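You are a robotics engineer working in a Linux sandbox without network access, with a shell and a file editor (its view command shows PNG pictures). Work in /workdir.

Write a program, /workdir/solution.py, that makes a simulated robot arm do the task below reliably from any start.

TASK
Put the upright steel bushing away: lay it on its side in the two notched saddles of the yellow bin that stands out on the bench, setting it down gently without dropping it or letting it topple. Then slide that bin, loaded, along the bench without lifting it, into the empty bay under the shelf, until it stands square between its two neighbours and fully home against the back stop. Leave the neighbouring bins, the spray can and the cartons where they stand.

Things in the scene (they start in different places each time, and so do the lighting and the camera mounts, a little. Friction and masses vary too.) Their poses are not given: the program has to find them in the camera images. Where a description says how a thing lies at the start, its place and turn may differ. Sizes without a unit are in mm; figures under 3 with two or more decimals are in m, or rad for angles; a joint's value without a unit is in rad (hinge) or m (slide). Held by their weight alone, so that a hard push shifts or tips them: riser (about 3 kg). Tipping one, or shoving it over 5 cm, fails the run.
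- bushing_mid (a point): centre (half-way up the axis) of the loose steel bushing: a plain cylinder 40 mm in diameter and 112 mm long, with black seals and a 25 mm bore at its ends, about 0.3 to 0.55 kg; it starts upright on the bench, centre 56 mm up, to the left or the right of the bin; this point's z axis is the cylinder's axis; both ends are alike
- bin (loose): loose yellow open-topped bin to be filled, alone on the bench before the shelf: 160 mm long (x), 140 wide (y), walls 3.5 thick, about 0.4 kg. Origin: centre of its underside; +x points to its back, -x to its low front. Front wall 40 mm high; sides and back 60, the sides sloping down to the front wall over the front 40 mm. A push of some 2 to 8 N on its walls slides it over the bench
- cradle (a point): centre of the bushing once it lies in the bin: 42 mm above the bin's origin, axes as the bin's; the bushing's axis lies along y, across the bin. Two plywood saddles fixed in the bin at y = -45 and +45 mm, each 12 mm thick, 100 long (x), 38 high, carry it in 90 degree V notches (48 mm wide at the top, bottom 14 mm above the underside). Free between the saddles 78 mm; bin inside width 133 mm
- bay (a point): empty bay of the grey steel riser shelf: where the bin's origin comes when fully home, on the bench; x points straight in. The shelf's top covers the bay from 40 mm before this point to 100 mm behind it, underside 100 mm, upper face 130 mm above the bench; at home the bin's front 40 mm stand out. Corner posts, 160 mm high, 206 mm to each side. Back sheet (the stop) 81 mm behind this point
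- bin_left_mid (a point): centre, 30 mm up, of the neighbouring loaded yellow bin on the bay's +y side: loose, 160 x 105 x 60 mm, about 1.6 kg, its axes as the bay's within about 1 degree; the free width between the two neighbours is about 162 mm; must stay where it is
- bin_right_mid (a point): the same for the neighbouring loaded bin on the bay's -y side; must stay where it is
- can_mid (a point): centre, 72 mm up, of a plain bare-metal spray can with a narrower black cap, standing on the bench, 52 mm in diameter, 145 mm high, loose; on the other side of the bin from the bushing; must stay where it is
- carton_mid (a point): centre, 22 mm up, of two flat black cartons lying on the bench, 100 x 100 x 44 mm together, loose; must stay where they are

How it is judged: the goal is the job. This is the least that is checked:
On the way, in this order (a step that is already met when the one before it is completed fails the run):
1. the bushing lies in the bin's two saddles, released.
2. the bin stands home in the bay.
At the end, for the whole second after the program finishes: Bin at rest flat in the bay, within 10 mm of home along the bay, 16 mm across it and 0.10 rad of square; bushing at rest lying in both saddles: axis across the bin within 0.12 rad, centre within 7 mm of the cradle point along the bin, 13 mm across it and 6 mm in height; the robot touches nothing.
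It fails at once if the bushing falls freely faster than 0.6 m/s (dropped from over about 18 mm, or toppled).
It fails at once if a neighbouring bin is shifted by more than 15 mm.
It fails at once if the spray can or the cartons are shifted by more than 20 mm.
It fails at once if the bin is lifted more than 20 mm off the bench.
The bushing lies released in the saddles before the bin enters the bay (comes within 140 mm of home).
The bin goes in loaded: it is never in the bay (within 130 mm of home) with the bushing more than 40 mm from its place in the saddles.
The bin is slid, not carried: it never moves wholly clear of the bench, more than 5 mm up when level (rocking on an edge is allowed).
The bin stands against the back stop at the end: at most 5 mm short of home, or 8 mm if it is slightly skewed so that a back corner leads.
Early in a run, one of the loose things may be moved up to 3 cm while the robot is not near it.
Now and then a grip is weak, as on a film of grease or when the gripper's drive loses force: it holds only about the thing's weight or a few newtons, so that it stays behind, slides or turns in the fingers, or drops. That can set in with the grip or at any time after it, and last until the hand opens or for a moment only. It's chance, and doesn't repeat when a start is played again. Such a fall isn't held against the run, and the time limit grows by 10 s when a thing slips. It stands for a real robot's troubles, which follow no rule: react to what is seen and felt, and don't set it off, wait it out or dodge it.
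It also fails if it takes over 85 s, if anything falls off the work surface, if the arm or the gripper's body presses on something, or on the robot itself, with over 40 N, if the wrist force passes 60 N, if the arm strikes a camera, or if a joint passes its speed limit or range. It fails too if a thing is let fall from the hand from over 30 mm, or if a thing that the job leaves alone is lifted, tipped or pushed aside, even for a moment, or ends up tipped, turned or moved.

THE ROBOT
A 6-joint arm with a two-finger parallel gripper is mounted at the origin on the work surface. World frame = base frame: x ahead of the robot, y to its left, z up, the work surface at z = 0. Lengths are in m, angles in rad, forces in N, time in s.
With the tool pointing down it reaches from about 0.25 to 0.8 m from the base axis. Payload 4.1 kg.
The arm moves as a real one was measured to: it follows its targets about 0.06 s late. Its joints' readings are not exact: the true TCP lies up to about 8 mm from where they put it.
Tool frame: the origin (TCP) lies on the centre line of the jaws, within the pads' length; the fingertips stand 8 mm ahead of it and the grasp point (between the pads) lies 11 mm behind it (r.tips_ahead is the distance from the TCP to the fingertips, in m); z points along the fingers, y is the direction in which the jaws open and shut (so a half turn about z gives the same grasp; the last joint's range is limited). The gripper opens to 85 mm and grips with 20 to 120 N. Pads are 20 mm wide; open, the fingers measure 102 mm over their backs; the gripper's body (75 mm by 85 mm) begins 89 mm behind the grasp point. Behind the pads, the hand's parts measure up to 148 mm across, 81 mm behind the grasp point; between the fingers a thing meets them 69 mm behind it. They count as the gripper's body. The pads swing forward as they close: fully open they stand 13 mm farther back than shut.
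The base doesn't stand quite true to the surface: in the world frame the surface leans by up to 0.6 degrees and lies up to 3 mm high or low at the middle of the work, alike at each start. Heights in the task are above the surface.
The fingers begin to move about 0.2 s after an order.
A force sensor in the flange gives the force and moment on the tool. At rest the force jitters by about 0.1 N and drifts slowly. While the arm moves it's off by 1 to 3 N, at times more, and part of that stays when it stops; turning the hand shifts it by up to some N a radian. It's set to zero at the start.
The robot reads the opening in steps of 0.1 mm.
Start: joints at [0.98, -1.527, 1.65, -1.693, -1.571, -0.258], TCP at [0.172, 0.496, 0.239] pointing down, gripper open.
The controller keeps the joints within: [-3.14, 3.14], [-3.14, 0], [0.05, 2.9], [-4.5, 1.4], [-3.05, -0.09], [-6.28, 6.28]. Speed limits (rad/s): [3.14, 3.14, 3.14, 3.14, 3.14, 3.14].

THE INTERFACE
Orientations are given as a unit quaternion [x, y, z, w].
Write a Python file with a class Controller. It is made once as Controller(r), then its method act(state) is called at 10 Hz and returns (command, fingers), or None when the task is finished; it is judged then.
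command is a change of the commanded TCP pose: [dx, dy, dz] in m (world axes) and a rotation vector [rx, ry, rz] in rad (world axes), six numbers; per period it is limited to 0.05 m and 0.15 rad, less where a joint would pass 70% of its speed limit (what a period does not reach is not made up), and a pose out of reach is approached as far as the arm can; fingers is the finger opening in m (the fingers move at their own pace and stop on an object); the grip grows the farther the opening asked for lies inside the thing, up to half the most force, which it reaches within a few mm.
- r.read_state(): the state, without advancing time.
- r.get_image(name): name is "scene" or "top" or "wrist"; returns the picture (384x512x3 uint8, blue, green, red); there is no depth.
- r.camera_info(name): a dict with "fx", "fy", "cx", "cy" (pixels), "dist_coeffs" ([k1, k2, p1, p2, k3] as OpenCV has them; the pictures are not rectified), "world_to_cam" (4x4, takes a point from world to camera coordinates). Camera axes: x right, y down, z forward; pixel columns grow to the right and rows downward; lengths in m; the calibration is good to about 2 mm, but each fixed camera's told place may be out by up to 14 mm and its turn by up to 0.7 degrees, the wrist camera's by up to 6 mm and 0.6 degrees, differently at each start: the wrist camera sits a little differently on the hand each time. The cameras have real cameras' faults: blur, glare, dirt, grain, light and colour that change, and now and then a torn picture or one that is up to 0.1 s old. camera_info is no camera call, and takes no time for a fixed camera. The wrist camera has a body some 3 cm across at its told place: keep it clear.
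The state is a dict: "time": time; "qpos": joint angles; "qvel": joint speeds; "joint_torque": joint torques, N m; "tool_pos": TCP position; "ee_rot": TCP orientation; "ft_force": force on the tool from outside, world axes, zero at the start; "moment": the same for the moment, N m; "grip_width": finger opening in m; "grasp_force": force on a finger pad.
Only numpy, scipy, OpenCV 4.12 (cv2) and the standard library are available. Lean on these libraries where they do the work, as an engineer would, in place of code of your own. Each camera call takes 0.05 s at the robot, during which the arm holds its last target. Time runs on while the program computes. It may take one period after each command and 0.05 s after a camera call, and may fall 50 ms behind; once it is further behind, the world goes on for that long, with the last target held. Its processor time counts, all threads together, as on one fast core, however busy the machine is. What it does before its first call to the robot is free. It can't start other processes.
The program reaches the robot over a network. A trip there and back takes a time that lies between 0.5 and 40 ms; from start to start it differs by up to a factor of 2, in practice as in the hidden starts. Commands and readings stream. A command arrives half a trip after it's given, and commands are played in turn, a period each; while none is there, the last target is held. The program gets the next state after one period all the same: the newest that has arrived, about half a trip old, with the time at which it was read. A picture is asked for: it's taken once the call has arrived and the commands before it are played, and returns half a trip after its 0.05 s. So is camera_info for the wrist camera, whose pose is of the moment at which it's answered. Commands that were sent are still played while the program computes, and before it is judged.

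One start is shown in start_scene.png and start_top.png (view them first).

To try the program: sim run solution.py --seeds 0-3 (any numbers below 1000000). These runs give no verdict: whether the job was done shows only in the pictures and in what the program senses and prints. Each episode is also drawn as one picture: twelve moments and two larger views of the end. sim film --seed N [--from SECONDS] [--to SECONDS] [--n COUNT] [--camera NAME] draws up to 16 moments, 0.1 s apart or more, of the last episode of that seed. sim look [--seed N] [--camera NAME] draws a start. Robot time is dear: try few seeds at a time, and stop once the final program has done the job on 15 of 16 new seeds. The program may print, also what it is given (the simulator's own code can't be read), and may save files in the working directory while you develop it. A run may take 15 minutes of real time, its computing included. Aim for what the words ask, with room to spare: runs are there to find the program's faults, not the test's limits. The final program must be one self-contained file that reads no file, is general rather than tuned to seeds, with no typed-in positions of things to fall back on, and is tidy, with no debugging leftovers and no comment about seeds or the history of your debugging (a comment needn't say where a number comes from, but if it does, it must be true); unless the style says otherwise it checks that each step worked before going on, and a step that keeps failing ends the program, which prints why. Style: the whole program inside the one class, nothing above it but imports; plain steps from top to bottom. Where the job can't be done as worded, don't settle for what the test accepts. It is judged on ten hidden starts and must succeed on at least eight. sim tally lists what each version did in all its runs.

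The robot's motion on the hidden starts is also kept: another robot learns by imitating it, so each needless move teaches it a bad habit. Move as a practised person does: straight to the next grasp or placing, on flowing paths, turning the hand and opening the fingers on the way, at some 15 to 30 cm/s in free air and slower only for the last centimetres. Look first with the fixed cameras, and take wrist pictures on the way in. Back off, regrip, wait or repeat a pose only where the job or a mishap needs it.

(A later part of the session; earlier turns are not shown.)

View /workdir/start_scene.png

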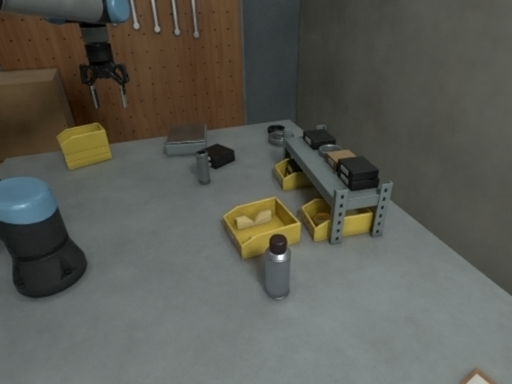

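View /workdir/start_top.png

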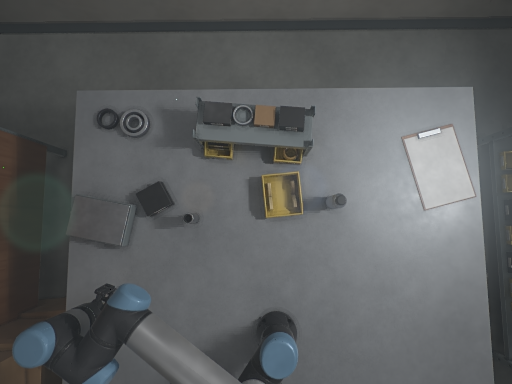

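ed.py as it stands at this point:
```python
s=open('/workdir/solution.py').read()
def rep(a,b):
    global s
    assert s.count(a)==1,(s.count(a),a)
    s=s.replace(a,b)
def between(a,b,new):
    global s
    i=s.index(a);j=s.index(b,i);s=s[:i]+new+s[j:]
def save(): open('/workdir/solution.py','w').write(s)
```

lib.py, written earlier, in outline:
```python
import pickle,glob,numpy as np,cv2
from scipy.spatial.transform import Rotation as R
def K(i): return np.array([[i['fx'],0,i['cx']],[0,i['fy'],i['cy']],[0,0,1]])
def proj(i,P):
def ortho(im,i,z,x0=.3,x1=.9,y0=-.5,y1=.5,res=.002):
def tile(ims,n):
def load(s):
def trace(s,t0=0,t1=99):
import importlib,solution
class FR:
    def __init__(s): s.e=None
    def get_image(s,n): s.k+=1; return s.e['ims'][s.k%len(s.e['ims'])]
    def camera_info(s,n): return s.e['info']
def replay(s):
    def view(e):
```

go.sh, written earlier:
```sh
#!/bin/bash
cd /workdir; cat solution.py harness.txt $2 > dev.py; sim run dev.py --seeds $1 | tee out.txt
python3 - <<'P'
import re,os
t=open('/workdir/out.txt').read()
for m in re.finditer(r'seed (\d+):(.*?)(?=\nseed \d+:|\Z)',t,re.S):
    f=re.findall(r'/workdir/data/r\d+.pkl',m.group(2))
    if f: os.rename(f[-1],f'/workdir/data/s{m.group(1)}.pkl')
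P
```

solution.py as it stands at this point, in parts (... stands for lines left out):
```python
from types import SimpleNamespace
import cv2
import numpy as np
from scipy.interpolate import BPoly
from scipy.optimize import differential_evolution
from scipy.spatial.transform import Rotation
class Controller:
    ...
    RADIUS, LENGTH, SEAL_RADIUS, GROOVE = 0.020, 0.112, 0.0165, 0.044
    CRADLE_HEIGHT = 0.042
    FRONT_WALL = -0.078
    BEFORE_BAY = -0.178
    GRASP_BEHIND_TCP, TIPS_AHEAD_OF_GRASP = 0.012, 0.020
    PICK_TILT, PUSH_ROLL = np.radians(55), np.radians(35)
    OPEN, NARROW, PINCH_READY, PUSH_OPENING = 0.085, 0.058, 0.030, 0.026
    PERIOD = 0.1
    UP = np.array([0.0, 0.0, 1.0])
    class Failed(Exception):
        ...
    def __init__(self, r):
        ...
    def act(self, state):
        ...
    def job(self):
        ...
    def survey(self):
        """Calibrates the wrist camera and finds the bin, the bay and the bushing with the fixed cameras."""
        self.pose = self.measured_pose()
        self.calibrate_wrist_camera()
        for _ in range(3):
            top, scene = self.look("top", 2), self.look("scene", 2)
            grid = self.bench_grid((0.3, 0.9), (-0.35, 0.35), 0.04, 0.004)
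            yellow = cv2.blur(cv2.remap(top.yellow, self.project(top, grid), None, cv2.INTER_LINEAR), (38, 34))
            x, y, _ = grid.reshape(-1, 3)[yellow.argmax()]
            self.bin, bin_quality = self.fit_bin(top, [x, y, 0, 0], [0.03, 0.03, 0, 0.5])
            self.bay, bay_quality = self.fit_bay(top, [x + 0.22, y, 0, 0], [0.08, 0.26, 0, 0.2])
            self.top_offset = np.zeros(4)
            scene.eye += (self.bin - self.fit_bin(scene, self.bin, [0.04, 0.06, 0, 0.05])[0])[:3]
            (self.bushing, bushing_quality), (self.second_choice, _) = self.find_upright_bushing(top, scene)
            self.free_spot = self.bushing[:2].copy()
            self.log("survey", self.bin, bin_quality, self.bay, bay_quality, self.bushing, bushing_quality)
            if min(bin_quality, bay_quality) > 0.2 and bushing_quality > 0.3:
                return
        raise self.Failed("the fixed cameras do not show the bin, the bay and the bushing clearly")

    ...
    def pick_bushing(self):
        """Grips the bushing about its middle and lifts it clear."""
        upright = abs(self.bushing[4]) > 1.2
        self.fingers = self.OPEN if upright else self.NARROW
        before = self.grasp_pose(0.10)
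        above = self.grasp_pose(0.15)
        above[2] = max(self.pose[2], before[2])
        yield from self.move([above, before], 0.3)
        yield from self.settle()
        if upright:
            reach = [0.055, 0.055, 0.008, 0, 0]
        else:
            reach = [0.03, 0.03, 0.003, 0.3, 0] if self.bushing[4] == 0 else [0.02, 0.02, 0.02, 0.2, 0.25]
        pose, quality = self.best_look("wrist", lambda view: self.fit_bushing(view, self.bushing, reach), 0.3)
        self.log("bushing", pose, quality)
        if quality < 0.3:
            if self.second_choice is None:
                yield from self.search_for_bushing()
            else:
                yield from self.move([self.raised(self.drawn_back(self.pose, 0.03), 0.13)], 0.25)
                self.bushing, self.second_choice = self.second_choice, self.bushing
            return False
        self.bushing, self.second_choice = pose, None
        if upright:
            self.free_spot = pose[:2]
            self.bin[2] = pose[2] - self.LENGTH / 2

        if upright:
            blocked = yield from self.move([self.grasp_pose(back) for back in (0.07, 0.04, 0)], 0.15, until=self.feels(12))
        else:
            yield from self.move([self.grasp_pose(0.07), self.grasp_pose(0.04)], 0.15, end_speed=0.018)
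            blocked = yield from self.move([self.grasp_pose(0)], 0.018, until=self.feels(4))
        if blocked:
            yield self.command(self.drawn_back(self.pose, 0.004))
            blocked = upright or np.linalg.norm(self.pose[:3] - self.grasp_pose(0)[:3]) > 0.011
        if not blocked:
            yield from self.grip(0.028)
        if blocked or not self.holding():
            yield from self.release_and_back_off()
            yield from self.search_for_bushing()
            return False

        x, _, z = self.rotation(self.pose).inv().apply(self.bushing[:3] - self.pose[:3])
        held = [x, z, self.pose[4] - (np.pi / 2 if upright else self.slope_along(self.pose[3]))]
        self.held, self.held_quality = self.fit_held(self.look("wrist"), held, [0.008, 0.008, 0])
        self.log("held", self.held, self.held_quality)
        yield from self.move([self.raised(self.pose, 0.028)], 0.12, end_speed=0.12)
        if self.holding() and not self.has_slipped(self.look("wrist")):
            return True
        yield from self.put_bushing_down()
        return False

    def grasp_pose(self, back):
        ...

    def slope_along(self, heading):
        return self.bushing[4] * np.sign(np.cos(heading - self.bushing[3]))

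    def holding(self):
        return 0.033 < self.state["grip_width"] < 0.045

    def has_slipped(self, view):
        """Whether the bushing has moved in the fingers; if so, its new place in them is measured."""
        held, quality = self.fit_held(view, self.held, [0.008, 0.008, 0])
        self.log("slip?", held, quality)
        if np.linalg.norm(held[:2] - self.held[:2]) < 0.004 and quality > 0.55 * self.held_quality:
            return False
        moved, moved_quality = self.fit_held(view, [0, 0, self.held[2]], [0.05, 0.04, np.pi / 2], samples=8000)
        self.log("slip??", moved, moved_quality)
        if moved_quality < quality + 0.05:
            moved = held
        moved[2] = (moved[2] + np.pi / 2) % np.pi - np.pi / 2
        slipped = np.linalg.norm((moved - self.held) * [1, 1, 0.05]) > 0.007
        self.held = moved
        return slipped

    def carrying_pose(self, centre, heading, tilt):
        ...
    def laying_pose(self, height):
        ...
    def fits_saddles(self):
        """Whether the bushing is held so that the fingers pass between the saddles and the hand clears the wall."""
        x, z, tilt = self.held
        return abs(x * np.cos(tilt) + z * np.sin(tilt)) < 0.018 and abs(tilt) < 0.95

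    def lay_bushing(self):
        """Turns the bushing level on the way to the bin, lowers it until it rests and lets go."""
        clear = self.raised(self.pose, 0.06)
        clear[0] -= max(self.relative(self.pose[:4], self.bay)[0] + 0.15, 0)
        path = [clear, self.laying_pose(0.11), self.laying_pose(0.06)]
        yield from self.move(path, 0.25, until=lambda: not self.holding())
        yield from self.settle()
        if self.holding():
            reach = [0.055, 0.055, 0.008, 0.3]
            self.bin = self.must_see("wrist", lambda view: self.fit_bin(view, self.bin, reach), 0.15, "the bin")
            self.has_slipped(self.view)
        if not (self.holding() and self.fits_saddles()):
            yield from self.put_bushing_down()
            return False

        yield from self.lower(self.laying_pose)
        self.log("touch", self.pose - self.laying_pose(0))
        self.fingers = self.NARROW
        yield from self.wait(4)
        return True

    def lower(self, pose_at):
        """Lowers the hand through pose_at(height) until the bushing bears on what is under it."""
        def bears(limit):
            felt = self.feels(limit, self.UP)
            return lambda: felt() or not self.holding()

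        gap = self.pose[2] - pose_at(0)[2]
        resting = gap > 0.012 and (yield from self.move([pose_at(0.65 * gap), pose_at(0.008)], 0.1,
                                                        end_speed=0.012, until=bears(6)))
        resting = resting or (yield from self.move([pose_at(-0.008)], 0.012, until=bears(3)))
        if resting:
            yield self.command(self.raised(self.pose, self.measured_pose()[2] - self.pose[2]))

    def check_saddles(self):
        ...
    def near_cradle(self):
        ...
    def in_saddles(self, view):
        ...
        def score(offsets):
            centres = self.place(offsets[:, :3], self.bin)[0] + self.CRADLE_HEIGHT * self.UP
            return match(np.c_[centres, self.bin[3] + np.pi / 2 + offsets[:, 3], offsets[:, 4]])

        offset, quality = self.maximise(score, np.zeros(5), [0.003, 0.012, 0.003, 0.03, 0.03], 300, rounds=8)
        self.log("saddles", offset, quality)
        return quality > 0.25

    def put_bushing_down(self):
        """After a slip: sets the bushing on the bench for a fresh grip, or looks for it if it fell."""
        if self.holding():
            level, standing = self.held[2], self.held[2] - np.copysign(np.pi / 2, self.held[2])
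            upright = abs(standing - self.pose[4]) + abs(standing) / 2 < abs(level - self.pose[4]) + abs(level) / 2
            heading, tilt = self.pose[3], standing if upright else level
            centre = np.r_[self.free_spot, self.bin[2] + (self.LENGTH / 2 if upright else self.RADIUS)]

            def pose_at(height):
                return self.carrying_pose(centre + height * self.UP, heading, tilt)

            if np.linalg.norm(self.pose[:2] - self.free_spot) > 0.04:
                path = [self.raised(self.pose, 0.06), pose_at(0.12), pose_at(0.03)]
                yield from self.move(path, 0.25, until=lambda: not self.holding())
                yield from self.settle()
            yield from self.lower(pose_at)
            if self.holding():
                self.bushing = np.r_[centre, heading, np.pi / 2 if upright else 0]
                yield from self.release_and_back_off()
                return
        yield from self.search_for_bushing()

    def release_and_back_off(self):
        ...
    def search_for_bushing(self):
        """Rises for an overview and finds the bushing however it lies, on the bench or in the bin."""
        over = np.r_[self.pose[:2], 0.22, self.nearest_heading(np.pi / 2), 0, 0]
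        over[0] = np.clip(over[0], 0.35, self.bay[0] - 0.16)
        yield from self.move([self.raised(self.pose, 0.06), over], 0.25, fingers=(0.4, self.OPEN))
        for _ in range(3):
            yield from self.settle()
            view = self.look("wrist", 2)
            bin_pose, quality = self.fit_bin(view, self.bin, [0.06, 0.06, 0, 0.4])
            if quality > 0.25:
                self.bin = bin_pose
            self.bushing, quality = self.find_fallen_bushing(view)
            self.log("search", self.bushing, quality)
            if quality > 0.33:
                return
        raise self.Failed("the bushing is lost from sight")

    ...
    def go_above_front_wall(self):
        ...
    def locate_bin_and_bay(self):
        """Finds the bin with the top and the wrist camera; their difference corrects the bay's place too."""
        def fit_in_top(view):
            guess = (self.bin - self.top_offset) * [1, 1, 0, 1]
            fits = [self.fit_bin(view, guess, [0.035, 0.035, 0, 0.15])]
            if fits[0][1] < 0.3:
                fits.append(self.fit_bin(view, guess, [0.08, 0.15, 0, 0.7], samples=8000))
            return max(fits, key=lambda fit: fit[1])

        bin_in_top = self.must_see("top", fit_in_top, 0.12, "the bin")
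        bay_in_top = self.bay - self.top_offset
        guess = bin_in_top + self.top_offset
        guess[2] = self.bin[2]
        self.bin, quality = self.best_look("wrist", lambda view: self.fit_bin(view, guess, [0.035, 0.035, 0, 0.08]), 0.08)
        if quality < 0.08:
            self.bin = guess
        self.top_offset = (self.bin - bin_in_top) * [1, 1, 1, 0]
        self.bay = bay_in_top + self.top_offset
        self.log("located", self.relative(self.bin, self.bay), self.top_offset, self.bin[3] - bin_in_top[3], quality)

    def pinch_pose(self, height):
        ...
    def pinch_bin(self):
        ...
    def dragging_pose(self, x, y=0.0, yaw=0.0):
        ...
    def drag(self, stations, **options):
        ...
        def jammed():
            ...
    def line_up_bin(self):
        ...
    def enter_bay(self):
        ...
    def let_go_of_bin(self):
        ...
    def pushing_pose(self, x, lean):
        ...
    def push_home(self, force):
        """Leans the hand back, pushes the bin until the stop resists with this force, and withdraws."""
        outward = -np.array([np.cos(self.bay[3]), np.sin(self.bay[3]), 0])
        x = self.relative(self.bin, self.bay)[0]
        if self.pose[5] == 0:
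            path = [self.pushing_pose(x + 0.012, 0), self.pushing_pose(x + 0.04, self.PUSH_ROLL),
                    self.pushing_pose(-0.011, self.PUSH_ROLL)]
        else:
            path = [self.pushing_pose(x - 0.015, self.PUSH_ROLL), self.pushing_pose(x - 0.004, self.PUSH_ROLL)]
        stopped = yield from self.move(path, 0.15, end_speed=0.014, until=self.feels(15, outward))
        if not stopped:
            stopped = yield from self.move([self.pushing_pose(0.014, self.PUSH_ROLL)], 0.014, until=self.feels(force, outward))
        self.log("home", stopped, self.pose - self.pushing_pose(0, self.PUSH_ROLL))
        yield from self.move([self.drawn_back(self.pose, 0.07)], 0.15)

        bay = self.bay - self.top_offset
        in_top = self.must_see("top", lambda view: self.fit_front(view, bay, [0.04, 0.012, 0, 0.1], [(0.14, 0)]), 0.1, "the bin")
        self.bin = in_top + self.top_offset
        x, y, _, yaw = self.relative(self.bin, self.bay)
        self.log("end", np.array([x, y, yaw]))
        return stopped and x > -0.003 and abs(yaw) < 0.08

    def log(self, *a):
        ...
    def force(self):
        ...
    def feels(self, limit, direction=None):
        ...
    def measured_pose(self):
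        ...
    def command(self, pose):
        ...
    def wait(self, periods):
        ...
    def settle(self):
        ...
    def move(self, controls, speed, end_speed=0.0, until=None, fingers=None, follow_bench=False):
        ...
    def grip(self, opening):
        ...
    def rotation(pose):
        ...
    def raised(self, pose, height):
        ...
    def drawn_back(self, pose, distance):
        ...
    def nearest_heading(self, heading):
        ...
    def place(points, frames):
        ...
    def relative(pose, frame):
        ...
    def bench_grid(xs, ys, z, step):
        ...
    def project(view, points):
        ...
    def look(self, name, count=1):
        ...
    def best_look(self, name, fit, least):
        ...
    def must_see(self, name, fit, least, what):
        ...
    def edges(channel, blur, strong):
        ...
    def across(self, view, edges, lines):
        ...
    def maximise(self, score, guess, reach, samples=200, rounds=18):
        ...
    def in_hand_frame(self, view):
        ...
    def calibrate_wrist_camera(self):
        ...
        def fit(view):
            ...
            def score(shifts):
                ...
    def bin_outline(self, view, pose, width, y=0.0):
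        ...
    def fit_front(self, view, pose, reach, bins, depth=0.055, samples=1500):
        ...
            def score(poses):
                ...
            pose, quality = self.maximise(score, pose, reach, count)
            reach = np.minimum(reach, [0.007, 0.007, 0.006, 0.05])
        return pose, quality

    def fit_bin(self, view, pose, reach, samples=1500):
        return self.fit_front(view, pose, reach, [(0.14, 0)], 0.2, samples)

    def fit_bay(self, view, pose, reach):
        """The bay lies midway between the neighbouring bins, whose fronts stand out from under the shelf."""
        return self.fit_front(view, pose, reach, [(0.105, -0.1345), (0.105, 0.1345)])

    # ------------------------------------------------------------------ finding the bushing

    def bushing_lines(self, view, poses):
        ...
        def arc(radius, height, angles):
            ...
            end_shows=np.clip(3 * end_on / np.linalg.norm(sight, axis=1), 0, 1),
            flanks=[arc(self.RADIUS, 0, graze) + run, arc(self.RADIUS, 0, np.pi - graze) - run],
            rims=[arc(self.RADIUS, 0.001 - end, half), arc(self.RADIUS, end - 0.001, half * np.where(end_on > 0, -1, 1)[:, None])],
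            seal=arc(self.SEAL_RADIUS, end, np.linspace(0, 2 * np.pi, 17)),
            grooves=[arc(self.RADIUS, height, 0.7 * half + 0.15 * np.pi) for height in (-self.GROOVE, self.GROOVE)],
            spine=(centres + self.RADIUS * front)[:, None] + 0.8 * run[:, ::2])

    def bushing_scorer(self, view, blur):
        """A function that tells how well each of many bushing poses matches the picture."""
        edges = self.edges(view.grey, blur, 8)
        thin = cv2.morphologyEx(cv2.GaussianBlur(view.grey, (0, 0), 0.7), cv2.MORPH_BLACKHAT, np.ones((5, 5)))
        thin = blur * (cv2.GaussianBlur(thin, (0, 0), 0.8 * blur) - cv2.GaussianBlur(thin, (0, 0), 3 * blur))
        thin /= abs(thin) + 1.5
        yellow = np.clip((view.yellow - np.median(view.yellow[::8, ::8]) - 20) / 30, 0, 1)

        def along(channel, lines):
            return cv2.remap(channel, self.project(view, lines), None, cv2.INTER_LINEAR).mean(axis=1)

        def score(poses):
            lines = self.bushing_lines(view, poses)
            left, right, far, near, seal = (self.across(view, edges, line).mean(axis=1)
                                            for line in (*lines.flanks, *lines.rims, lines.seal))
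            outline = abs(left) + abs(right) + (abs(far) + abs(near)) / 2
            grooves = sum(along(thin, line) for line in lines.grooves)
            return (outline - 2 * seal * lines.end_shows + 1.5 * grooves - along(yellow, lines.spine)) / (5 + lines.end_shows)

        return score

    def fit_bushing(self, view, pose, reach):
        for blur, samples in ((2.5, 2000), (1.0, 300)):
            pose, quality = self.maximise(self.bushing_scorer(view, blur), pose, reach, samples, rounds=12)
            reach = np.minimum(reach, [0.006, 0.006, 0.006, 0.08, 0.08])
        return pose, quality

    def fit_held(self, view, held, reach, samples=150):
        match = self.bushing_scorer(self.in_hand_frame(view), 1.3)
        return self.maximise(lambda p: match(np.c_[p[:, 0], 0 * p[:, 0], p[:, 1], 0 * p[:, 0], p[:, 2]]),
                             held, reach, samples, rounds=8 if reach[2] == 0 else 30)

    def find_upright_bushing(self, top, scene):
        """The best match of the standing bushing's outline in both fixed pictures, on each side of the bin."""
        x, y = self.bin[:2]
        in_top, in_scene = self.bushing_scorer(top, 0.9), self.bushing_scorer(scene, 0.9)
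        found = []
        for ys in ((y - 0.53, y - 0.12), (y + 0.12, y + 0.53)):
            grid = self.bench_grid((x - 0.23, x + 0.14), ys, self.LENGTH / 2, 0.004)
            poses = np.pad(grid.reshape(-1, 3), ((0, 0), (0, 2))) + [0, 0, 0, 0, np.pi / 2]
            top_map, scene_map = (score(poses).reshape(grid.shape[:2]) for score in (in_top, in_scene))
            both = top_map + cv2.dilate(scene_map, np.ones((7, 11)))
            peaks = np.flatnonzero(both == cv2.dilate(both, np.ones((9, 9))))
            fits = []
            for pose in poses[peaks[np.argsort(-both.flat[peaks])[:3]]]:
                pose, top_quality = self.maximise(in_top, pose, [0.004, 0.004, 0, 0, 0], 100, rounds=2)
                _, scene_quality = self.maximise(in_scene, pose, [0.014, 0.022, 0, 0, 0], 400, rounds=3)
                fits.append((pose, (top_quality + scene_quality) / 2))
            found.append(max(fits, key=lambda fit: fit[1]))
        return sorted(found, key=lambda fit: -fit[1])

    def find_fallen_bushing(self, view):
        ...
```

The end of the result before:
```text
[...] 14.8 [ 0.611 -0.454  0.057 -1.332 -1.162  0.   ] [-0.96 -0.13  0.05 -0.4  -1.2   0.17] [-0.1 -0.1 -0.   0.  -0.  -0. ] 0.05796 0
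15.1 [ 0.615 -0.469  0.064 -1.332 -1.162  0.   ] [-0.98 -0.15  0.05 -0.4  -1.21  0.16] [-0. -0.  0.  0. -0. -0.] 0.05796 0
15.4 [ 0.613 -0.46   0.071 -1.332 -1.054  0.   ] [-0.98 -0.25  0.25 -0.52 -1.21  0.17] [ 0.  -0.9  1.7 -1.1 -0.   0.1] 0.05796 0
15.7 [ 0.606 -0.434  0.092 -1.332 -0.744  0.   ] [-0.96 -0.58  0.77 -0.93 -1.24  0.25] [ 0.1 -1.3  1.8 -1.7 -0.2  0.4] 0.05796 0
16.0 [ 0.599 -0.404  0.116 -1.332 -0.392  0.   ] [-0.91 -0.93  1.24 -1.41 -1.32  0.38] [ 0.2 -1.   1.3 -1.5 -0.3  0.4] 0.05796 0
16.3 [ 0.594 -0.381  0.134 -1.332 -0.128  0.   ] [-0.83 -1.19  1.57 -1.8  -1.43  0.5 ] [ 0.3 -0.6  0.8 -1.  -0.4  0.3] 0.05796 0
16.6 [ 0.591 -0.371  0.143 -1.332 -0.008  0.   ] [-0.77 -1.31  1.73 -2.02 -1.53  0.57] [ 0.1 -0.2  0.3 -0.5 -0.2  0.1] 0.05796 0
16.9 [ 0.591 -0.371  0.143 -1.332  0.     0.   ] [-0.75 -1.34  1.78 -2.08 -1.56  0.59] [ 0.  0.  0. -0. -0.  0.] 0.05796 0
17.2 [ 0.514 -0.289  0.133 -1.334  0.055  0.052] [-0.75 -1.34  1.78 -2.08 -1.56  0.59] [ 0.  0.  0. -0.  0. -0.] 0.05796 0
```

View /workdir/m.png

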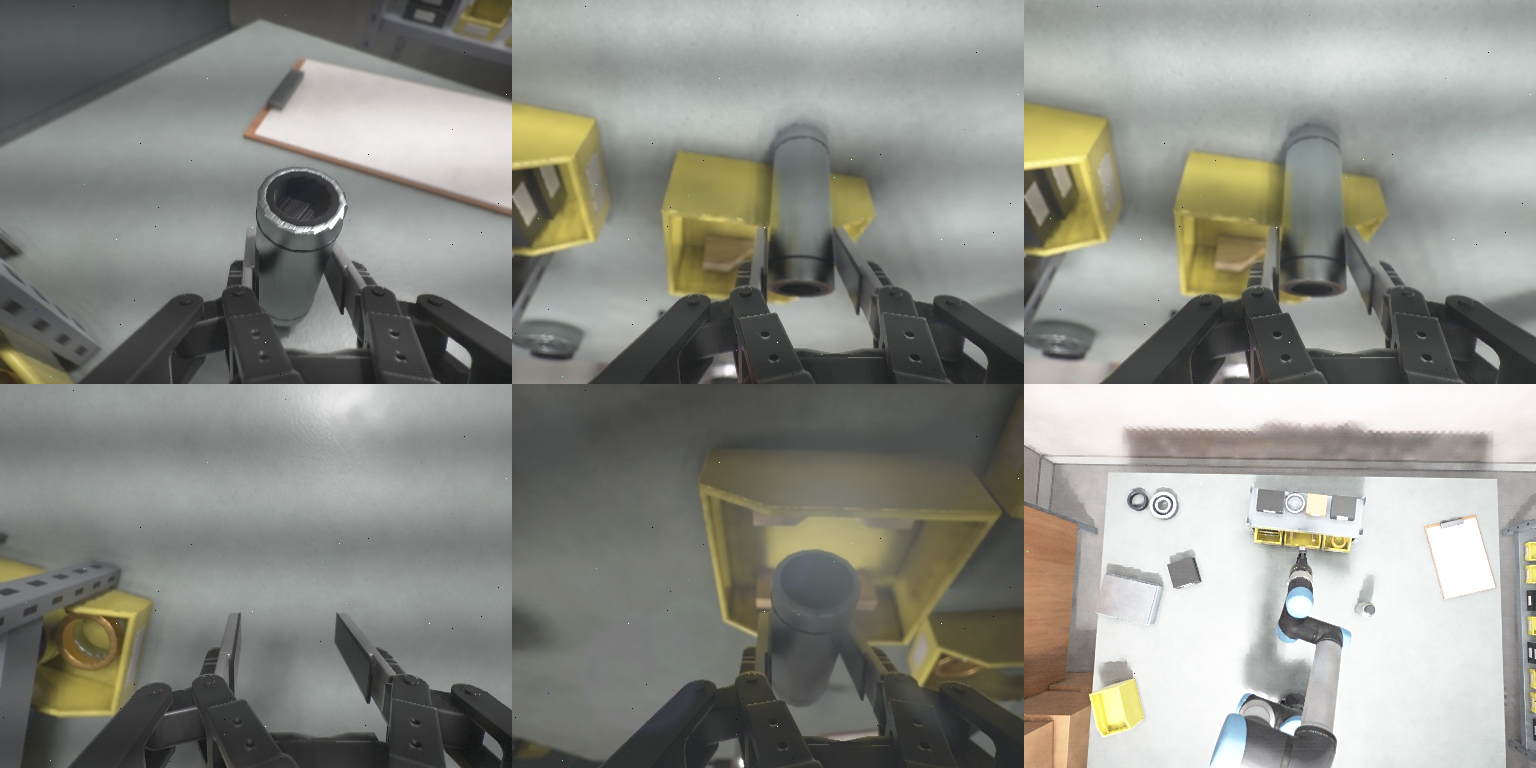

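```bash
cd /workdir; python3 - <<'E'
from ed import *
rep("            self.free_spot = self.bushing[:2].copy()\n","            self.spare_spot = self.bin[:2] + [-0.03, 0.17 * np.sign(self.bushing[1] - self.bin[1])]\n")
rep("            self.free_spot = pose[:2]\n","")
rep('''            return True
        yield from self.put_bushing_down()
''','''            return True
        on_bench = upright or self.bushing[4] == 0
        yield from self.put_bushing_down(self.bushing[:2] if on_bench else self.spare_spot)
''')
rep("[0.05, 0.04, np.pi / 2], samples=8000)","[0.055, 0.06, np.pi / 2], samples=15000)")
rep('''        return abs(x * np.cos(tilt) + z * np.sin(tilt)) < 0.018 and abs(tilt) < 0.95
''','''        off_middle, towards_tips = x * np.cos(tilt) + z * np.sin(tilt), z * np.cos(tilt) - x * np.sin(tilt)
        return abs(off_middle) < 0.018 and towards_tips > -0.012 and -0.95 < tilt < 0.6
''')
between("        yield from self.move(path, 0.25, until=lambda: not self.holding())\n        yield from self.settle()\n        if self.holding():\n            reach","        self.log(\"touch\"",'''        for _ in range(2):
            yield from self.move(path, 0.25, until=lambda: not self.holding())
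            yield from self.settle()
            if self.holding():
                self.has_slipped(self.look("wrist"))
            if not (self.holding() and self.fits_saddles()):
                yield from self.put_bushing_down(self.spare_spot)
                return False
            pose, quality = self.refind_bin(self.view, self.bin, [0.055, 0.055, 0.008, 0.3])
            self.log("  see", "wrist", pose, quality)
            far_off = np.linalg.norm(pose[:2] - self.bin[:2]) > 0.06
            if quality < 0.15:
                pose = self.must_see("wrist", lambda view: self.refind_bin(view, self.bin, [0.055, 0.055, 0.008, 0.3]), 0.15, "the bin")
            self.bin = pose
            if not far_off:
                break
            path = [self.laying_pose(0.06)]

        yield from self.lower(self.laying_pose, 0.11)
''')
rep("def lower(self, pose_at):","def lower(self, pose_at, speed):")
rep('''self.move([pose_at(0.65 * gap), pose_at(0.008)], 0.1,
''','''self.move([pose_at(gap), pose_at(0.6 * gap), pose_at(0.008)], speed,
''')
rep("def put_bushing_down(self):","def put_bushing_down(self, spot):")
rep("centre = np.r_[self.free_spot,","centre = np.r_[spot,")
rep("if np.linalg.norm(self.pose[:2] - self.free_spot) > 0.04:","if np.linalg.norm(self.pose[:2] - spot) > 0.04:")
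rep("path = [self.raised(self.pose, 0.06), pose_at(0.12), pose_at(0.03)]","path = [self.raised(self.pose, 0.06), pose_at(0.12), pose_at(0.035)]")
rep("yield from self.lower(pose_at)","yield from self.lower(pose_at, 0.04)")
rep("abs(standing - self.pose[4]) + abs(standing) / 2 < abs(level - self.pose[4]) + abs(level) / 2","abs(standing - self.pose[4]) + abs(standing) < abs(level - self.pose[4]) + abs(level)")
between("        over = np.r_[self.pose[:2], 0.22","        raise self.Failed(\"the bushing is lost",'''        outside = 2 * self.spare_spot - self.bin[:2]
        for x, y in (self.pose[:2], self.bin[:2], outside, self.spare_spot - [0.12, 0]):
            over = [np.clip(x, 0.35, self.bay[0] - 0.16), y, 0.22, self.nearest_heading(np.pi / 2), 0, 0]
            clear = self.raised(self.pose, max(0.18 - self.pose[2], 0))
            yield from self.move([clear, over], 0.25, fingers=(0.4, self.OPEN))
            yield from self.settle()
            view = self.look("wrist", 2)
            bin_pose, quality = self.refind_bin(view, self.bin, [0.06, 0.06, 0, 0.4])
            if quality > 0.25:
                self.bin = bin_pose
            self.bushing, quality = self.find_fallen_bushing(view)
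            self.log("search", self.bushing, quality)
            if quality > 0.35:
                return
''')
between("        def fit_in_top(view):","        bay_in_top =",'''        guess = (self.bin - self.top_offset) * [1, 1, 0, 1]
        bin_in_top = self.must_see("top", lambda view: self.refind_bin(view, guess, [0.035, 0.035, 0, 0.15]), 0.12, "the bin")
''')
rep('''    def fit_bay(self''','''    def refind_bin(self, view, pose, reach):
        """Fits the bin near where it should be, and farther afield if that matches poorly."""
        fits = [self.fit_bin(view, pose, reach)]
        if fits[0][1] < 0.27:
            fits.append(self.fit_bin(view, pose, [0.08, 0.15, 0, 0.7], samples=8000))
        return max(fits, key=lambda fit: fit[1])

    def fit_bay(self''')
rep("self.pushing_pose(-0.011,","self.pushing_pose(-0.014,")
save()
E
cat > inj3.txt <<'E'

_B2=Controller
class Controller(_B2):
    def act(s,st):
        out=super().act(st)
        if not hasattr(s,'u'):
            g=np.random.default_rng(int(abs(s.bin[1])*1e3));s.u=g.uniform(-.2,.9); s.w=g.uniform(.03975,.0399);s.n=0; print('inject',s.u,s.w)
        if out is None: return out
        if hasattr(s,'held') and s.pose[4]<s.u and s.n<99:
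            if s.fingers>.03 or st['grasp_force']<.3 and s.n>6: s.n=99
            else: s.n+=1; return out[0],s.w
        return out
E
./go.sh 16,20,21,22 inj3.txt | grep -v "^    /work"
```

```text
seed 16: ran (30.21 s, 1.6 s of it while the program computed)
  peaks (forces smoothed over 0.04 s; joint_speed as a share of its limit): {'wrist_N': 11.0, 'joint_speed': 0.61}
  printed:
    0.0 mount [0.0054 0.0014 0.0024] 0.73
    0.0 survey [0.4988 0.0123 0.     0.2385] 0.59 [ 0.7145 -0.0686  0.     -0.0376] 0.58 [ 0.5791 -0.4044  0.056   0.      1.5708] 0.6
    inject 0.07590690391929072 0.03989201294142891
    4.7 bushing [ 0.5909 -0.3705  0.0586  0.      1.5708] 0.6
    6.3 held [-0.0035 -0.0001 -0.6109] 0.6
    6.7 slip? [-0.0038  0.0004 -0.6109] 0.56
    10.4 search [ 0.5192 -0.0601  0.0649 -1.0551 -1.0964] 0.35
    13.1 bushing [ 0.5105 -0.0631  0.0555 -1.3217 -0.9353] 0.55
    16.7 held [0.0005 0.0024 0.3353] 0.44
    17.1 slip? [0.0006 0.0022 0.3353] 0.44
    18.7 slip? [0.0006 0.0021 0.3353] 0.58
    18.7   see wrist [0.5108 0.0317 0.007  0.1984] 0.32
    20.3 touch [ 0.      0.     -0.0014  0.      0.      0.    ]
    22.0   see top [0.4977 0.0238 0.     0.2153] 0.47
    22.0 located [-0.2201  0.0842  0.      0.2433] [ 0.0131  0.0065  0.007  -0.    ] -0.01 0.45
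    22.0 saddles [ 0.0005  0.0007 -0.003   0.0023 -0.0089] 0.62
    24.8   see top [ 0.5405 -0.0604  0.     -0.0253] 0.38
    24.8 located [-0.1742  0.0017  0.      0.0018] [ 0.0101  0.0057  0.0068 -0.    ] -0.01 0.2
    24.8 slip [0.0008 0.0008 0.     0.0018]
    28.0 home True [ 0.0015 -0.0001  0.      0.      0.      0.    ]
    28.8   see top [ 0.7188 -0.0706  0.     -0.0343] 0.49
    28.8 end [ 0.0044 -0.0018  0.0033]
    Done: the bushing lies in the saddles and the bin is home.
seed 20: ran (20.79 s, 0.76 s of it while the program computed)
  peaks (forces smoothed over 0.04 s; joint_speed as a share of its limit): {'wrist_N': 7.3, 'joint_speed': 0.63}
  printed:
    0.0 mount [0.002  0.0002 0.0016] 0.66
    0.0 survey [ 0.5076 -0.0649  0.      0.1609] 0.62 [0.7194 0.0565 0.     0.0132] 0.6 [ 0.4998 -0.2543  0.056   0.      1.5708] 0.54
    inject 0.8378427980144441 0.03982850094437111
    4.2 bushing [ 0.483  -0.2527  0.0596  0.      1.5708] 0.58
    5.8 held [-0.0033  0.002  -0.6109] 0.55
    6.2 slip? [-0.0035  0.0026 -0.6109] 0.54
    8.5 slip? [-0.0052  0.0062 -0.6109] 0.44
    8.5 slip?? [-0.0027  0.0021 -0.6344] 0.48
    8.5   see wrist [ 0.5129 -0.0565  0.0046  0.1483] 0.39
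    10.5 touch [ 0.      0.     -0.0025  0.      0.      0.    ]
    12.4   see top [ 0.5087 -0.0648  0.      0.1687] 0.5
    12.4 located [-0.2123 -0.1185  0.      0.1328] [ 0.0061  0.0095  0.0046 -0.    ] -0.02 0.38
    12.4 saddles [ 0.0007 -0.0033 -0.0027 -0.0155  0.0202] 0.55
    15.5   see top [0.5421 0.0559 0.     0.0256] 0.51
    15.5 located [-0.1772  0.0017  0.      0.0012] [ 0.0062  0.0077  0.0055 -0.    ] -0.01 0.22
    15.5 slip [ 0.0009 -0.0001  0.      0.0012]
    18.6 home True [-0.0013 -0.      0.      0.      0.      0.    ]
    19.4   see top [ 0.722   0.0552  0.     -0.0032] 0.5
    19.4 end [ 0.0026 -0.0013 -0.0164]
    Done: the bushing lies in the saddles and the bin is home.
seed 21: ran (22.79 s, 5.11 s of it while the program computed)
  peaks (forces smoothed over 0.04 s; joint_speed as a share of its limit): {'wrist_N': 59.39, 'joint_speed': 0.66}
  printed:
    0.0 mount [-0.0002  0.0002  0.0009] 0.69
    0.0 survey [ 0.5316 -0.0243  0.      0.0962] 0.6 [ 0.7385 -0.0363  0.     -0.0876] 0.48 [ 0.4794 -0.2622  0.056   0.      1.5708] 0.54
    inject 0.16329572033624695 0.03981077659734587
    4.2 bushing [ 0.47   -0.2765  0.0588  0.      1.5708] 0.66
    5.9 held [-0.0034 -0.0002 -0.6109] 0.54
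    6.2 slip? [-0.0037  0.0009 -0.6109] 0.53
    8.6 slip? [-0.004  -0.0061 -0.6109] 0.09
    8.6 slip?? [-0.008   0.0228 -1.174 ] 0.32
    11.5 search [ 0.6319 -0.0741  0.0554 -0.1075  0.0128] 0.32
    14.2 search [ 0.5473  0.0338  0.0776 -1.3003  0.1282] 0.29
    17.4 search [ 0.6066 -0.2399  0.0228 -0.1364  0.    ] 0.3
    20.2 search [ 0.5737 -0.0321  0.0558  0.8908 -0.8882] 0.32
    Stopped: the bushing is lost from sight
seed 22: ran (29.2 s, 1.32 s of it while the program computed)
  peaks (forces smoothed over 0.04 s; joint_speed as a share of its limit): {'wrist_N': 10.06, 'joint_speed': 0.63}
  printed:
    0.0 mount [ 0.0037 -0.0001 -0.0031] 0.54
    0.0 survey [ 0.5081 -0.0249  0.      0.1314] 0.59 [ 0.7091 -0.1425  0.      0.0241] 0.51 [ 0.508  -0.2362  0.056   0.      1.5708] 0.47
    inject 0.16329572033624695 0.03981077659734587
    4.1 bushing [ 0.5158 -0.2354  0.0599  0.      1.5708] 0.58
    5.8 held [-0.0038  0.0002 -0.6109] 0.51
    6.1 slip? [-0.0042  0.001  -0.6109] 0.47
    9.8 search [ 0.513  -0.0423  0.0596  1.4449 -0.5868] 0.52
    12.2 bushing [ 0.512  -0.0405  0.0458  1.4255 -0.4595] 0.46
    15.7 held [-0.0026  0.0069  0.    ] 0.36
    16.0 slip? [-0.0026  0.0071  0.    ] 0.37
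    17.3 slip? [-0.0026  0.007   0.    ] 0.43
    17.3   see wrist [ 0.5153 -0.0263  0.0069  0.1464] 0.33
    19.2 touch [ 0.      0.     -0.0063  0.      0.      0.    ]
    20.9   see top [ 0.5085 -0.0268  0.      0.1505] 0.37
    20.9 located [-0.1978  0.1206  0.      0.1222] [ 0.0074 -0.0001  0.0069 -0.    ] -0.0 0.39
    20.9 saddles [-0.     -0.0052 -0.0022 -0.0019 -0.0157] 0.57
    23.7   see top [ 0.5325 -0.1475  0.      0.0289] 0.44
    23.7 located [-0.1767 -0.0007  0.      0.0088] [0.007  0.0027 0.0065 0.    ] 0.0 0.23
    23.7 slip [0.0009 0.0021 0.     0.0088]
    27.0 home True [0.0015 0.     0.     0.     0.     0.    ]
    27.8   see top [ 0.7143 -0.144   0.     -0.0116] 0.44
    27.8 end [ 0.0051 -0.0016 -0.0357]
    Done: the bushing lies in the saddles and the bin is home.
seed 16 drawn, picture: /workdir/pics/film_97_16.png
seed 20 drawn, picture: /workdir/pics/film_97_20.png
seed 21 drawn, picture: /workdir/pics/film_97_21.png
seed 22 drawn, picture: /workdir/pics/film_97_22.png
4 run
```

View /workdir/pics/film_97_21.png

```bash
cd /workdir; python3 -c "
from lib import *
trace(21,6.8,10)
ims=[v['ims'][0] for k,v in load(21) if k=='img' and v['name']=='wrist'][3:]
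cv2.imwrite('m.png',tile(ims,3))"
```

View /workdir/m.png

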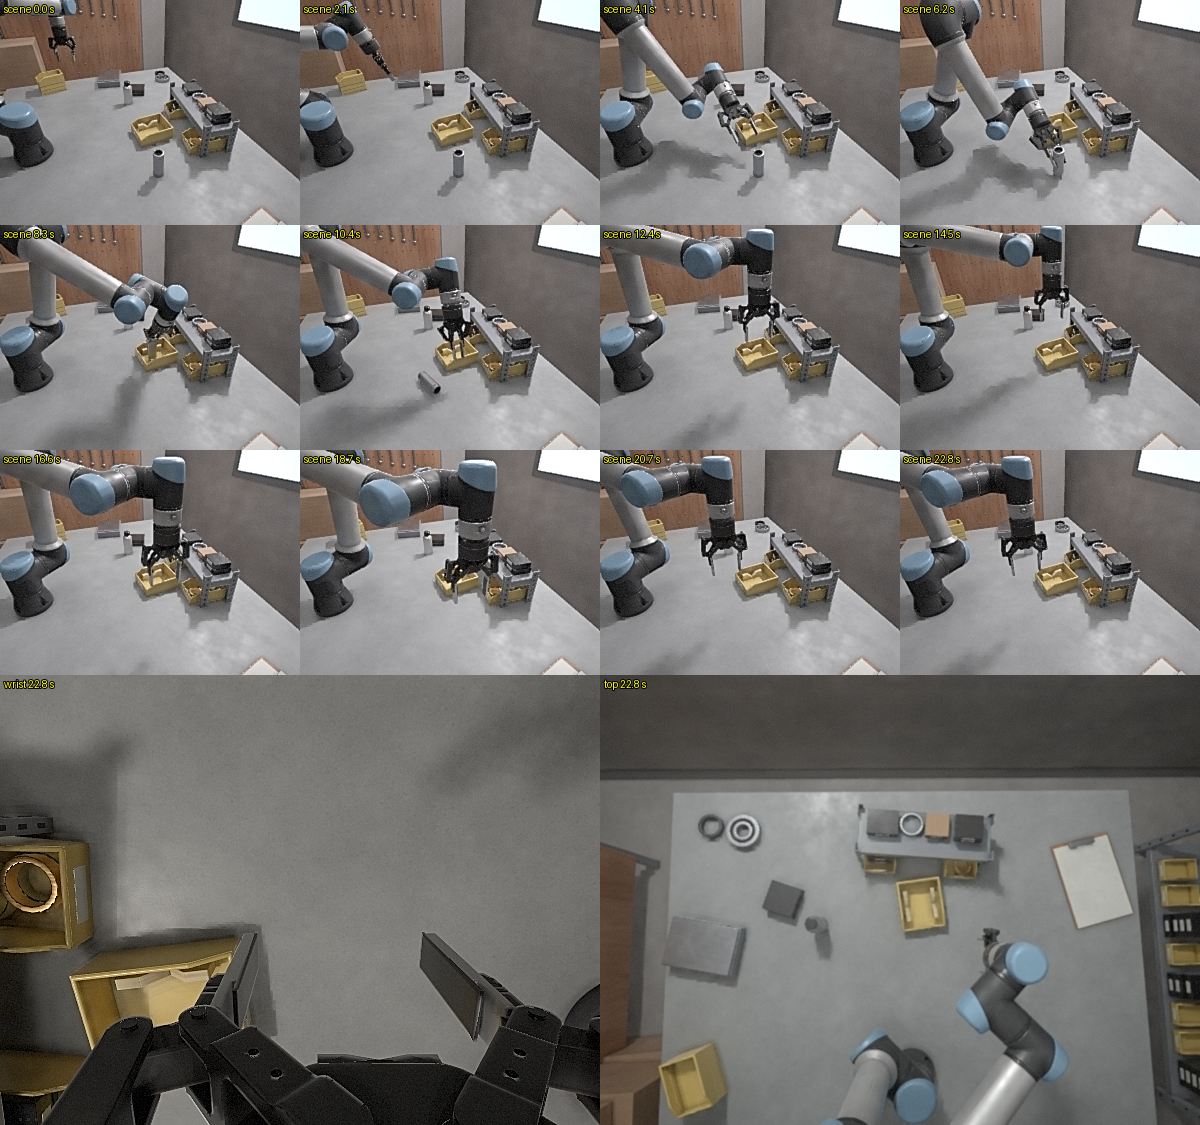

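```text
6.82 [ 0.489  -0.1999  0.1344 -1.3757  0.4777  0.    ] [ -5.4 -24.1  -5.3] [-1.2 -2.5 -3.3] [1.55 0.28 0.04] 28 36.5 63
6.92 [ 0.4927 -0.185   0.1364 -1.3842  0.384   0.    ] [ -5.6 -24.1  -4. ] [-1.  -1.3 -4.2] [1.3  0.21 0.04] 28 37.4 47
7.02 [ 0.4964 -0.1701  0.1377 -1.3927  0.2902  0.    ] [ -5.7 -24.   -3. ] [ 0.4 -0.5 -3.5] [1.14 0.18 0.04] 28 36.1 69
7.12 [ 0.5001 -0.1552  0.1384 -1.4012  0.1964  0.    ] [ -5.8 -24.   -2. ] [-1.4 -1.2 -4.5] [0.91 0.12 0.03] 28 36.1 69
7.22 [ 0.5038 -0.1403  0.1386 -1.4098  0.1027  0.    ] [ -5.9 -24.   -1.1] [-1.7  0.3 -3. ] [0.69 0.07 0.02] 28 36.1 69
7.32 [ 0.5075 -0.1254  0.1383 -1.4183  0.0089  0.    ] [ -6.  -24.   -0.3] [ 0.8 -2.5 -4.9] [0.44 0.02 0.02] 28 36.1 69
7.42 [ 0.5111 -0.1105  0.1374 -1.4268 -0.0849  0.    ] [ -6.  -24.    0.6] [-0.7 -2.5 -2.9] [ 0.19 -0.03  0.02] 28 36.1 69
7.52 [ 0.5148 -0.0957  0.136  -1.4353 -0.1786  0.    ] [ -6.  -23.9   1.6] [-0.8 -2.  -2.6] [-0.05 -0.07  0.02] 28 39.8 2
7.62 [ 0.5185 -0.0808  0.1337 -1.4439 -0.2724  0.    ] [ -6.1 -23.9   2.7] [-2.8 -1.1 -2. ] [-0.29 -0.11  0.02] 28 39.8 2
7.72 [ 0.5222 -0.066   0.1306 -1.4523 -0.365   0.    ] [ -6.  -23.8   4.1] [-1.3 -1.4 -3.3] [-0.44 -0.13  0.02] 28 39.8 2
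7.82 [ 0.5254 -0.0532  0.1266 -1.4596 -0.4458  0.    ] [ -5.5 -21.7   5.5] [-2.8 -0.5 -0.9] [-0.49 -0.11  0.01] 28 39.8 0
7.92 [ 0.528  -0.0427  0.1221 -1.4656 -0.5119  0.    ] [ -4.6 -18.4   6.8] [-0.3  0.2 -1.6] [-0.83 -0.11  0.03] 28 39.8 1
8.02 [ 0.53   -0.0345  0.1167 -1.4703 -0.5633  0.    ] [ -3.6 -14.6   8.2] [-1.9 -0.9  4. ] [-0.08  0.15  0.09] 28 39.8 2
8.12 [ 0.5314 -0.0289  0.11   -1.4735 -0.5988  0.    ] [ -2.6 -10.7  10.1] [-4.5 -0.7  7.8] [0.31 0.81 0.42] 28 39.9 5
8.22 [ 0.5318 -0.0271  0.1046 -1.4746 -0.6101  0.    ] [-1.  -5.4 10.1] [-3.9 -2.4 21.5] [1.91 1.43 0.65] 28 39.9 11
8.32 [ 0.5319 -0.027   0.1027 -1.4746 -0.6109  0.    ] [ 0.3 -1.3  6.8] [-7.  -2.6 40.4] [5.09 2.68 1.15] 28 39.9 21
8.42 [ 0.5319 -0.027   0.1027 -1.4746 -0.6109  0.    ] [0.9 0.1 3.7] [-10.4  -2.6  54.3] [7.42 3.78 1.59] 28 39.9 29
8.52 [ 0.5319 -0.027   0.1027 -1.4746 -0.6109  0.    ] [1.1 0.3 3.1] [-12.3  -2.2  58.9] [8.15 4.37 1.85] 28 39.9 30
--- slip?
--- slip??
8.62 [ 0.5318 -0.0271  0.1057 -1.4746 -0.6101  0.    ] [1.1 0.4 0.2] [-12.   -2.5  57.4] [7.89 4.28 1.8 ] 28 39.9 30
8.94 [ 0.5315 -0.029   0.1142 -1.4746 -0.5984  0.    ] [ 1.1  2.1 -7.8] [-7.4 -2.  30.4] [3.61 2.36 1.05] 28 39.9 27
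9.04 [ 0.5302 -0.0362  0.1269 -1.4746 -0.5549  0.    ] [  1.4   8.3 -17.7] [-1.6 -0.5 -5.3] [-1.6  -0.18  0.04] 28 39.9 21
9.14 [ 0.5278 -0.0492  0.1396 -1.4746 -0.4759  0.    ] [  2.9  17.3 -21. ] [-1.6  2.1 -4.4] [-1.51 -0.21  0.01] 28 39.9 21
9.24 [ 0.5249 -0.0648  0.1496 -1.4746 -0.3812  0.    ] [  4.1  23.4 -18.4] [-1.3  2.1 -5.2] [-1.27 -0.22 -0.  ] 28 39.9 21
9.34 [ 0.5221 -0.0805  0.1567 -1.4746 -0.2859  0.    ] [  4.5  25.1 -13.7] [-1.  -0.6 -3.5] [-1.33 -0.66 -0.14] 28 39.9 4
9.44 [ 0.5192 -0.0962  0.1617 -1.4746 -0.1907  0.    ] [ 4.5 25.3 -9.8] [-0.2 -0.3 -4.6] [-0.91 -0.35 -0.05] 28 39.9 2
9.54 [ 0.5163 -0.1119  0.165  -1.4746 -0.0955  0.    ] [ 4.5 25.3 -6.7] [ 1.1  0.3 -2.6] [-0.6  -0.18  0.01] 28 39.9 2
9.64 [ 0.5134 -0.1275  0.1665 -1.4746 -0.0003  0.    ] [ 4.5 25.3 -3.9] [-0.3  0.3 -2.3] [-0.33 -0.13  0.02] 28 39.9 1
9.74 [ 0.5106 -0.1432  0.166  -1.4746  0.0949  0.    ] [ 4.6 25.3 -0.8] [-1.2  0.6 -1.7] [ 0.04 -0.1   0.03] 28 39.8 1
9.84 [ 0.5077 -0.1588  0.163  -1.4746  0.1893  0.    ] [ 4.7 25.1  3.1] [-0.1 -1.6  0. ] [ 0.09 -0.07  0.03] 28 39.8 0
9.94 [ 0.5052 -0.1724  0.1569 -1.4746  0.2723  0.    ] [ 4.4 23.1  7.8] [ 0.  -3.2 -1.7] [ 0.2  -0.03  0.03] 28 39.8 0
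```

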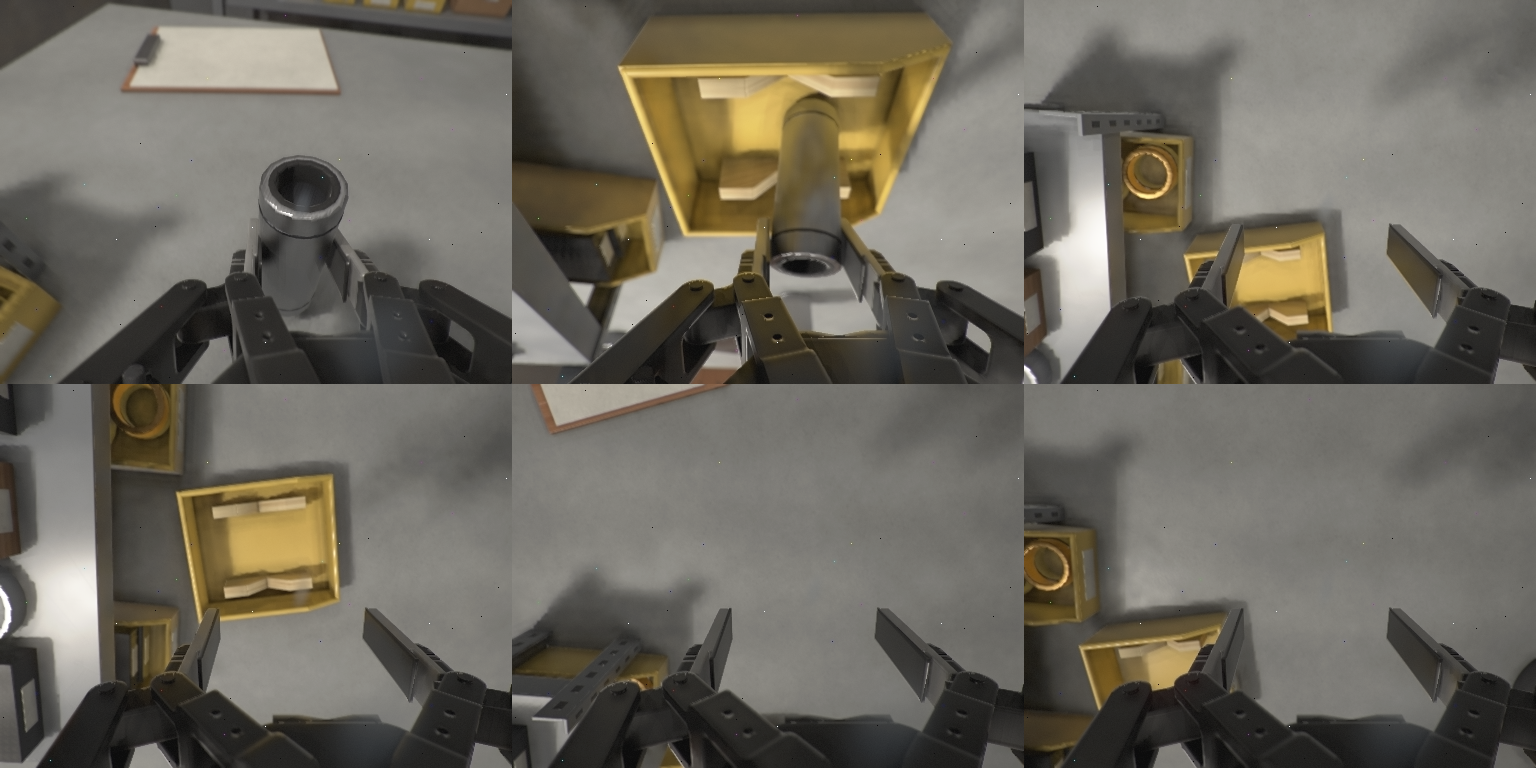

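```bash
cd /workdir; cp data/s21.pkl data/sh21.pkl; cat > t10.py <<'E'
from lib import *
c,I,view,L=replay('h21');W=[e for e in I if e['name']=='wrist'];v=view(W[4]);ims=[]
for g,r,n in(([0,0,-.61],[.055,.06,1.57],15000),([.03,.045,.96],[.02,.02,.4],5000),([0,0,-.61],[.055,.06,1.57],30000)):
    p,q=c.fit_held(v,g,r,n);print(p,q)
    h=c.in_hand_frame(v);l=c.bushing_lines(h,np.array([[p[0],0,p[1],0,p[2]]]));ims.append(draw(c,h,l.flanks+l.rims+l.grooves+[l.seal],2.5,size=(400,600),ctr=np.array([.02,0,0.01])))
cv2.imwrite('m.png',tile(ims,3))
E
python3 t10.py
```

View /workdir/m.png

```text
[-0.007   0.02   -1.1775] 0.330055038134257
[0.0277 0.0368 0.8179] 0.21872829359168036
[-0.0069  0.0193 -1.1773] 0.331076563646396
```

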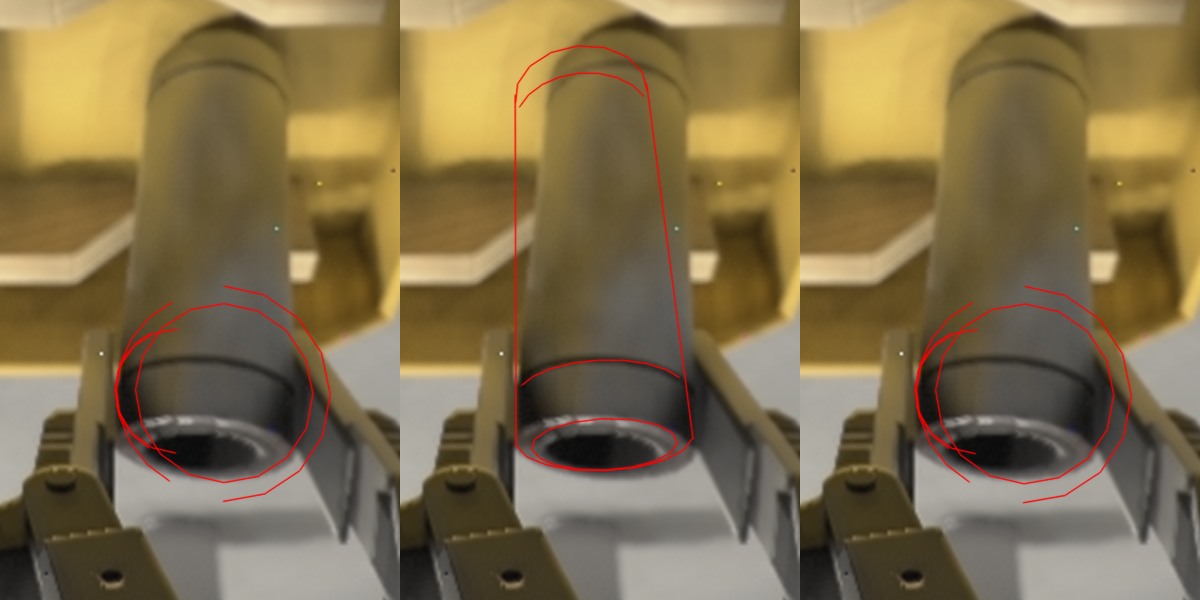

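```bash
cd /workdir; python3 - <<'E'
from ed import *
between("    def fit_held","    def find_upright",'''    def fit_held(self, view, held, reach, samples=150):
        """Fits the bushing between the pads. Poses seen end-on are discounted, as any dark patch matches them."""
        view = self.in_hand_frame(view)
        match = self.bushing_scorer(view, 1.3, shun_yellow=0)

        def score(tries):
            x, z, tilt = tries.T
            side_on = abs(np.sin(tilt - np.arctan2(view.eye[2] - z, view.eye[0] - x)))
            return match(np.c_[x, 0 * x, z, 0 * x, tilt]) * np.minimum(2.5 * side_on, 1)

        return self.maximise(score, held, reach, samples, rounds=30 if reach[2] else 8)

''')
rep("def bushing_scorer(self, view, blur):","def bushing_scorer(self, view, blur, shun_yellow=1):")
rep("yellow = np.clip((view.yellow","yellow = shun_yellow * np.clip((view.yellow")
rep('''            yield from self.move(path, 0.25, until=lambda: not self.holding())
            yield from self.settle()
            if self.holding():
                self.has_slipped(self.look("wrist"))
            if not (self.holding() and self.fits_saddles()):
''','''            stopped = yield from self.move(path, 0.25, until=self.lost_or_bearing(7))
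            if stopped:
                yield from self.move([self.raised(self.pose, 0.02)], 0.15)
            yield from self.settle()
            if self.holding():
                self.has_slipped(self.look("wrist"))
            if stopped or not (self.holding() and self.fits_saddles()):
''')
rep('''        def bears(limit):
            felt = self.feels(limit, self.UP)
            return lambda: felt() or not self.holding()

''','')
rep("until=bears(6)","until=self.lost_or_bearing(6)");rep("until=bears(3)","until=self.lost_or_bearing(3)")
rep('''    def has_slipped''','''    def lost_or_bearing(self, limit):
        """A test of whether the bushing has left the fingers or bears on something with over limit newtons."""
        bears = self.feels(limit, self.UP)
        return lambda: bears() or not self.holding()

    def has_slipped''')
save()
E
python3 t10.py; python3 -c "
from lib import *
for s in [0,1,2,7,12,13,14,15,16,17,18,19,20,22]:
    L=load(s);T=[v[0] for k,v in L if k=='log' and v[1][0]=='slip?']
    S=[v for k,v in L if k=='st']
    for a,b in zip(T,T[1:]):
        f=[v['ft_force'][2] for v in S if a-.05<v['time']<b]
        if b-a<3: print(s,'%.1f'%(max(f)-f[0]),np.round(f[:4],1))
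"
```

```text
[0.0311 0.0333 0.7586] 0.2844066165209162
[0.01   0.0638 1.0218] 0.2938320239384969
[0.0275 0.0365 0.8285] 0.28636699658358195
0 1.4 [-0.7 -2.7 -2.2 -2.3]
1 4.6 [ -7.6 -10.8  -9.8  -7.8]
2 2.7 [-3.6 -6.4 -5.2 -4.4]
7 2.5 [-5.  -6.8 -6.2 -5.4]
12 1.3 [-3.8 -5.7 -4.7 -3. ]
13 1.8 [-4.1 -6.9 -4.9 -3.2]
14 4.4 [-5.7 -8.8 -5.2 -3.9]
15 0.6 [-3.7 -6.3 -4.6 -4.2]
16 0.8 [-3.2 -4.6 -2.3 -2.8]
17 1.7 [-4.1 -5.5 -3.7 -2.7]
18 1.7 [-4.6 -6.7 -4.3 -3.2]
19 3.0 [-5.4 -6.  -4.6 -5.5]
20 0.7 [-0.1 -3.1 -1.9 -3.4]
22 2.9 [-5.4 -7.2 -6.4 -4.4]
```

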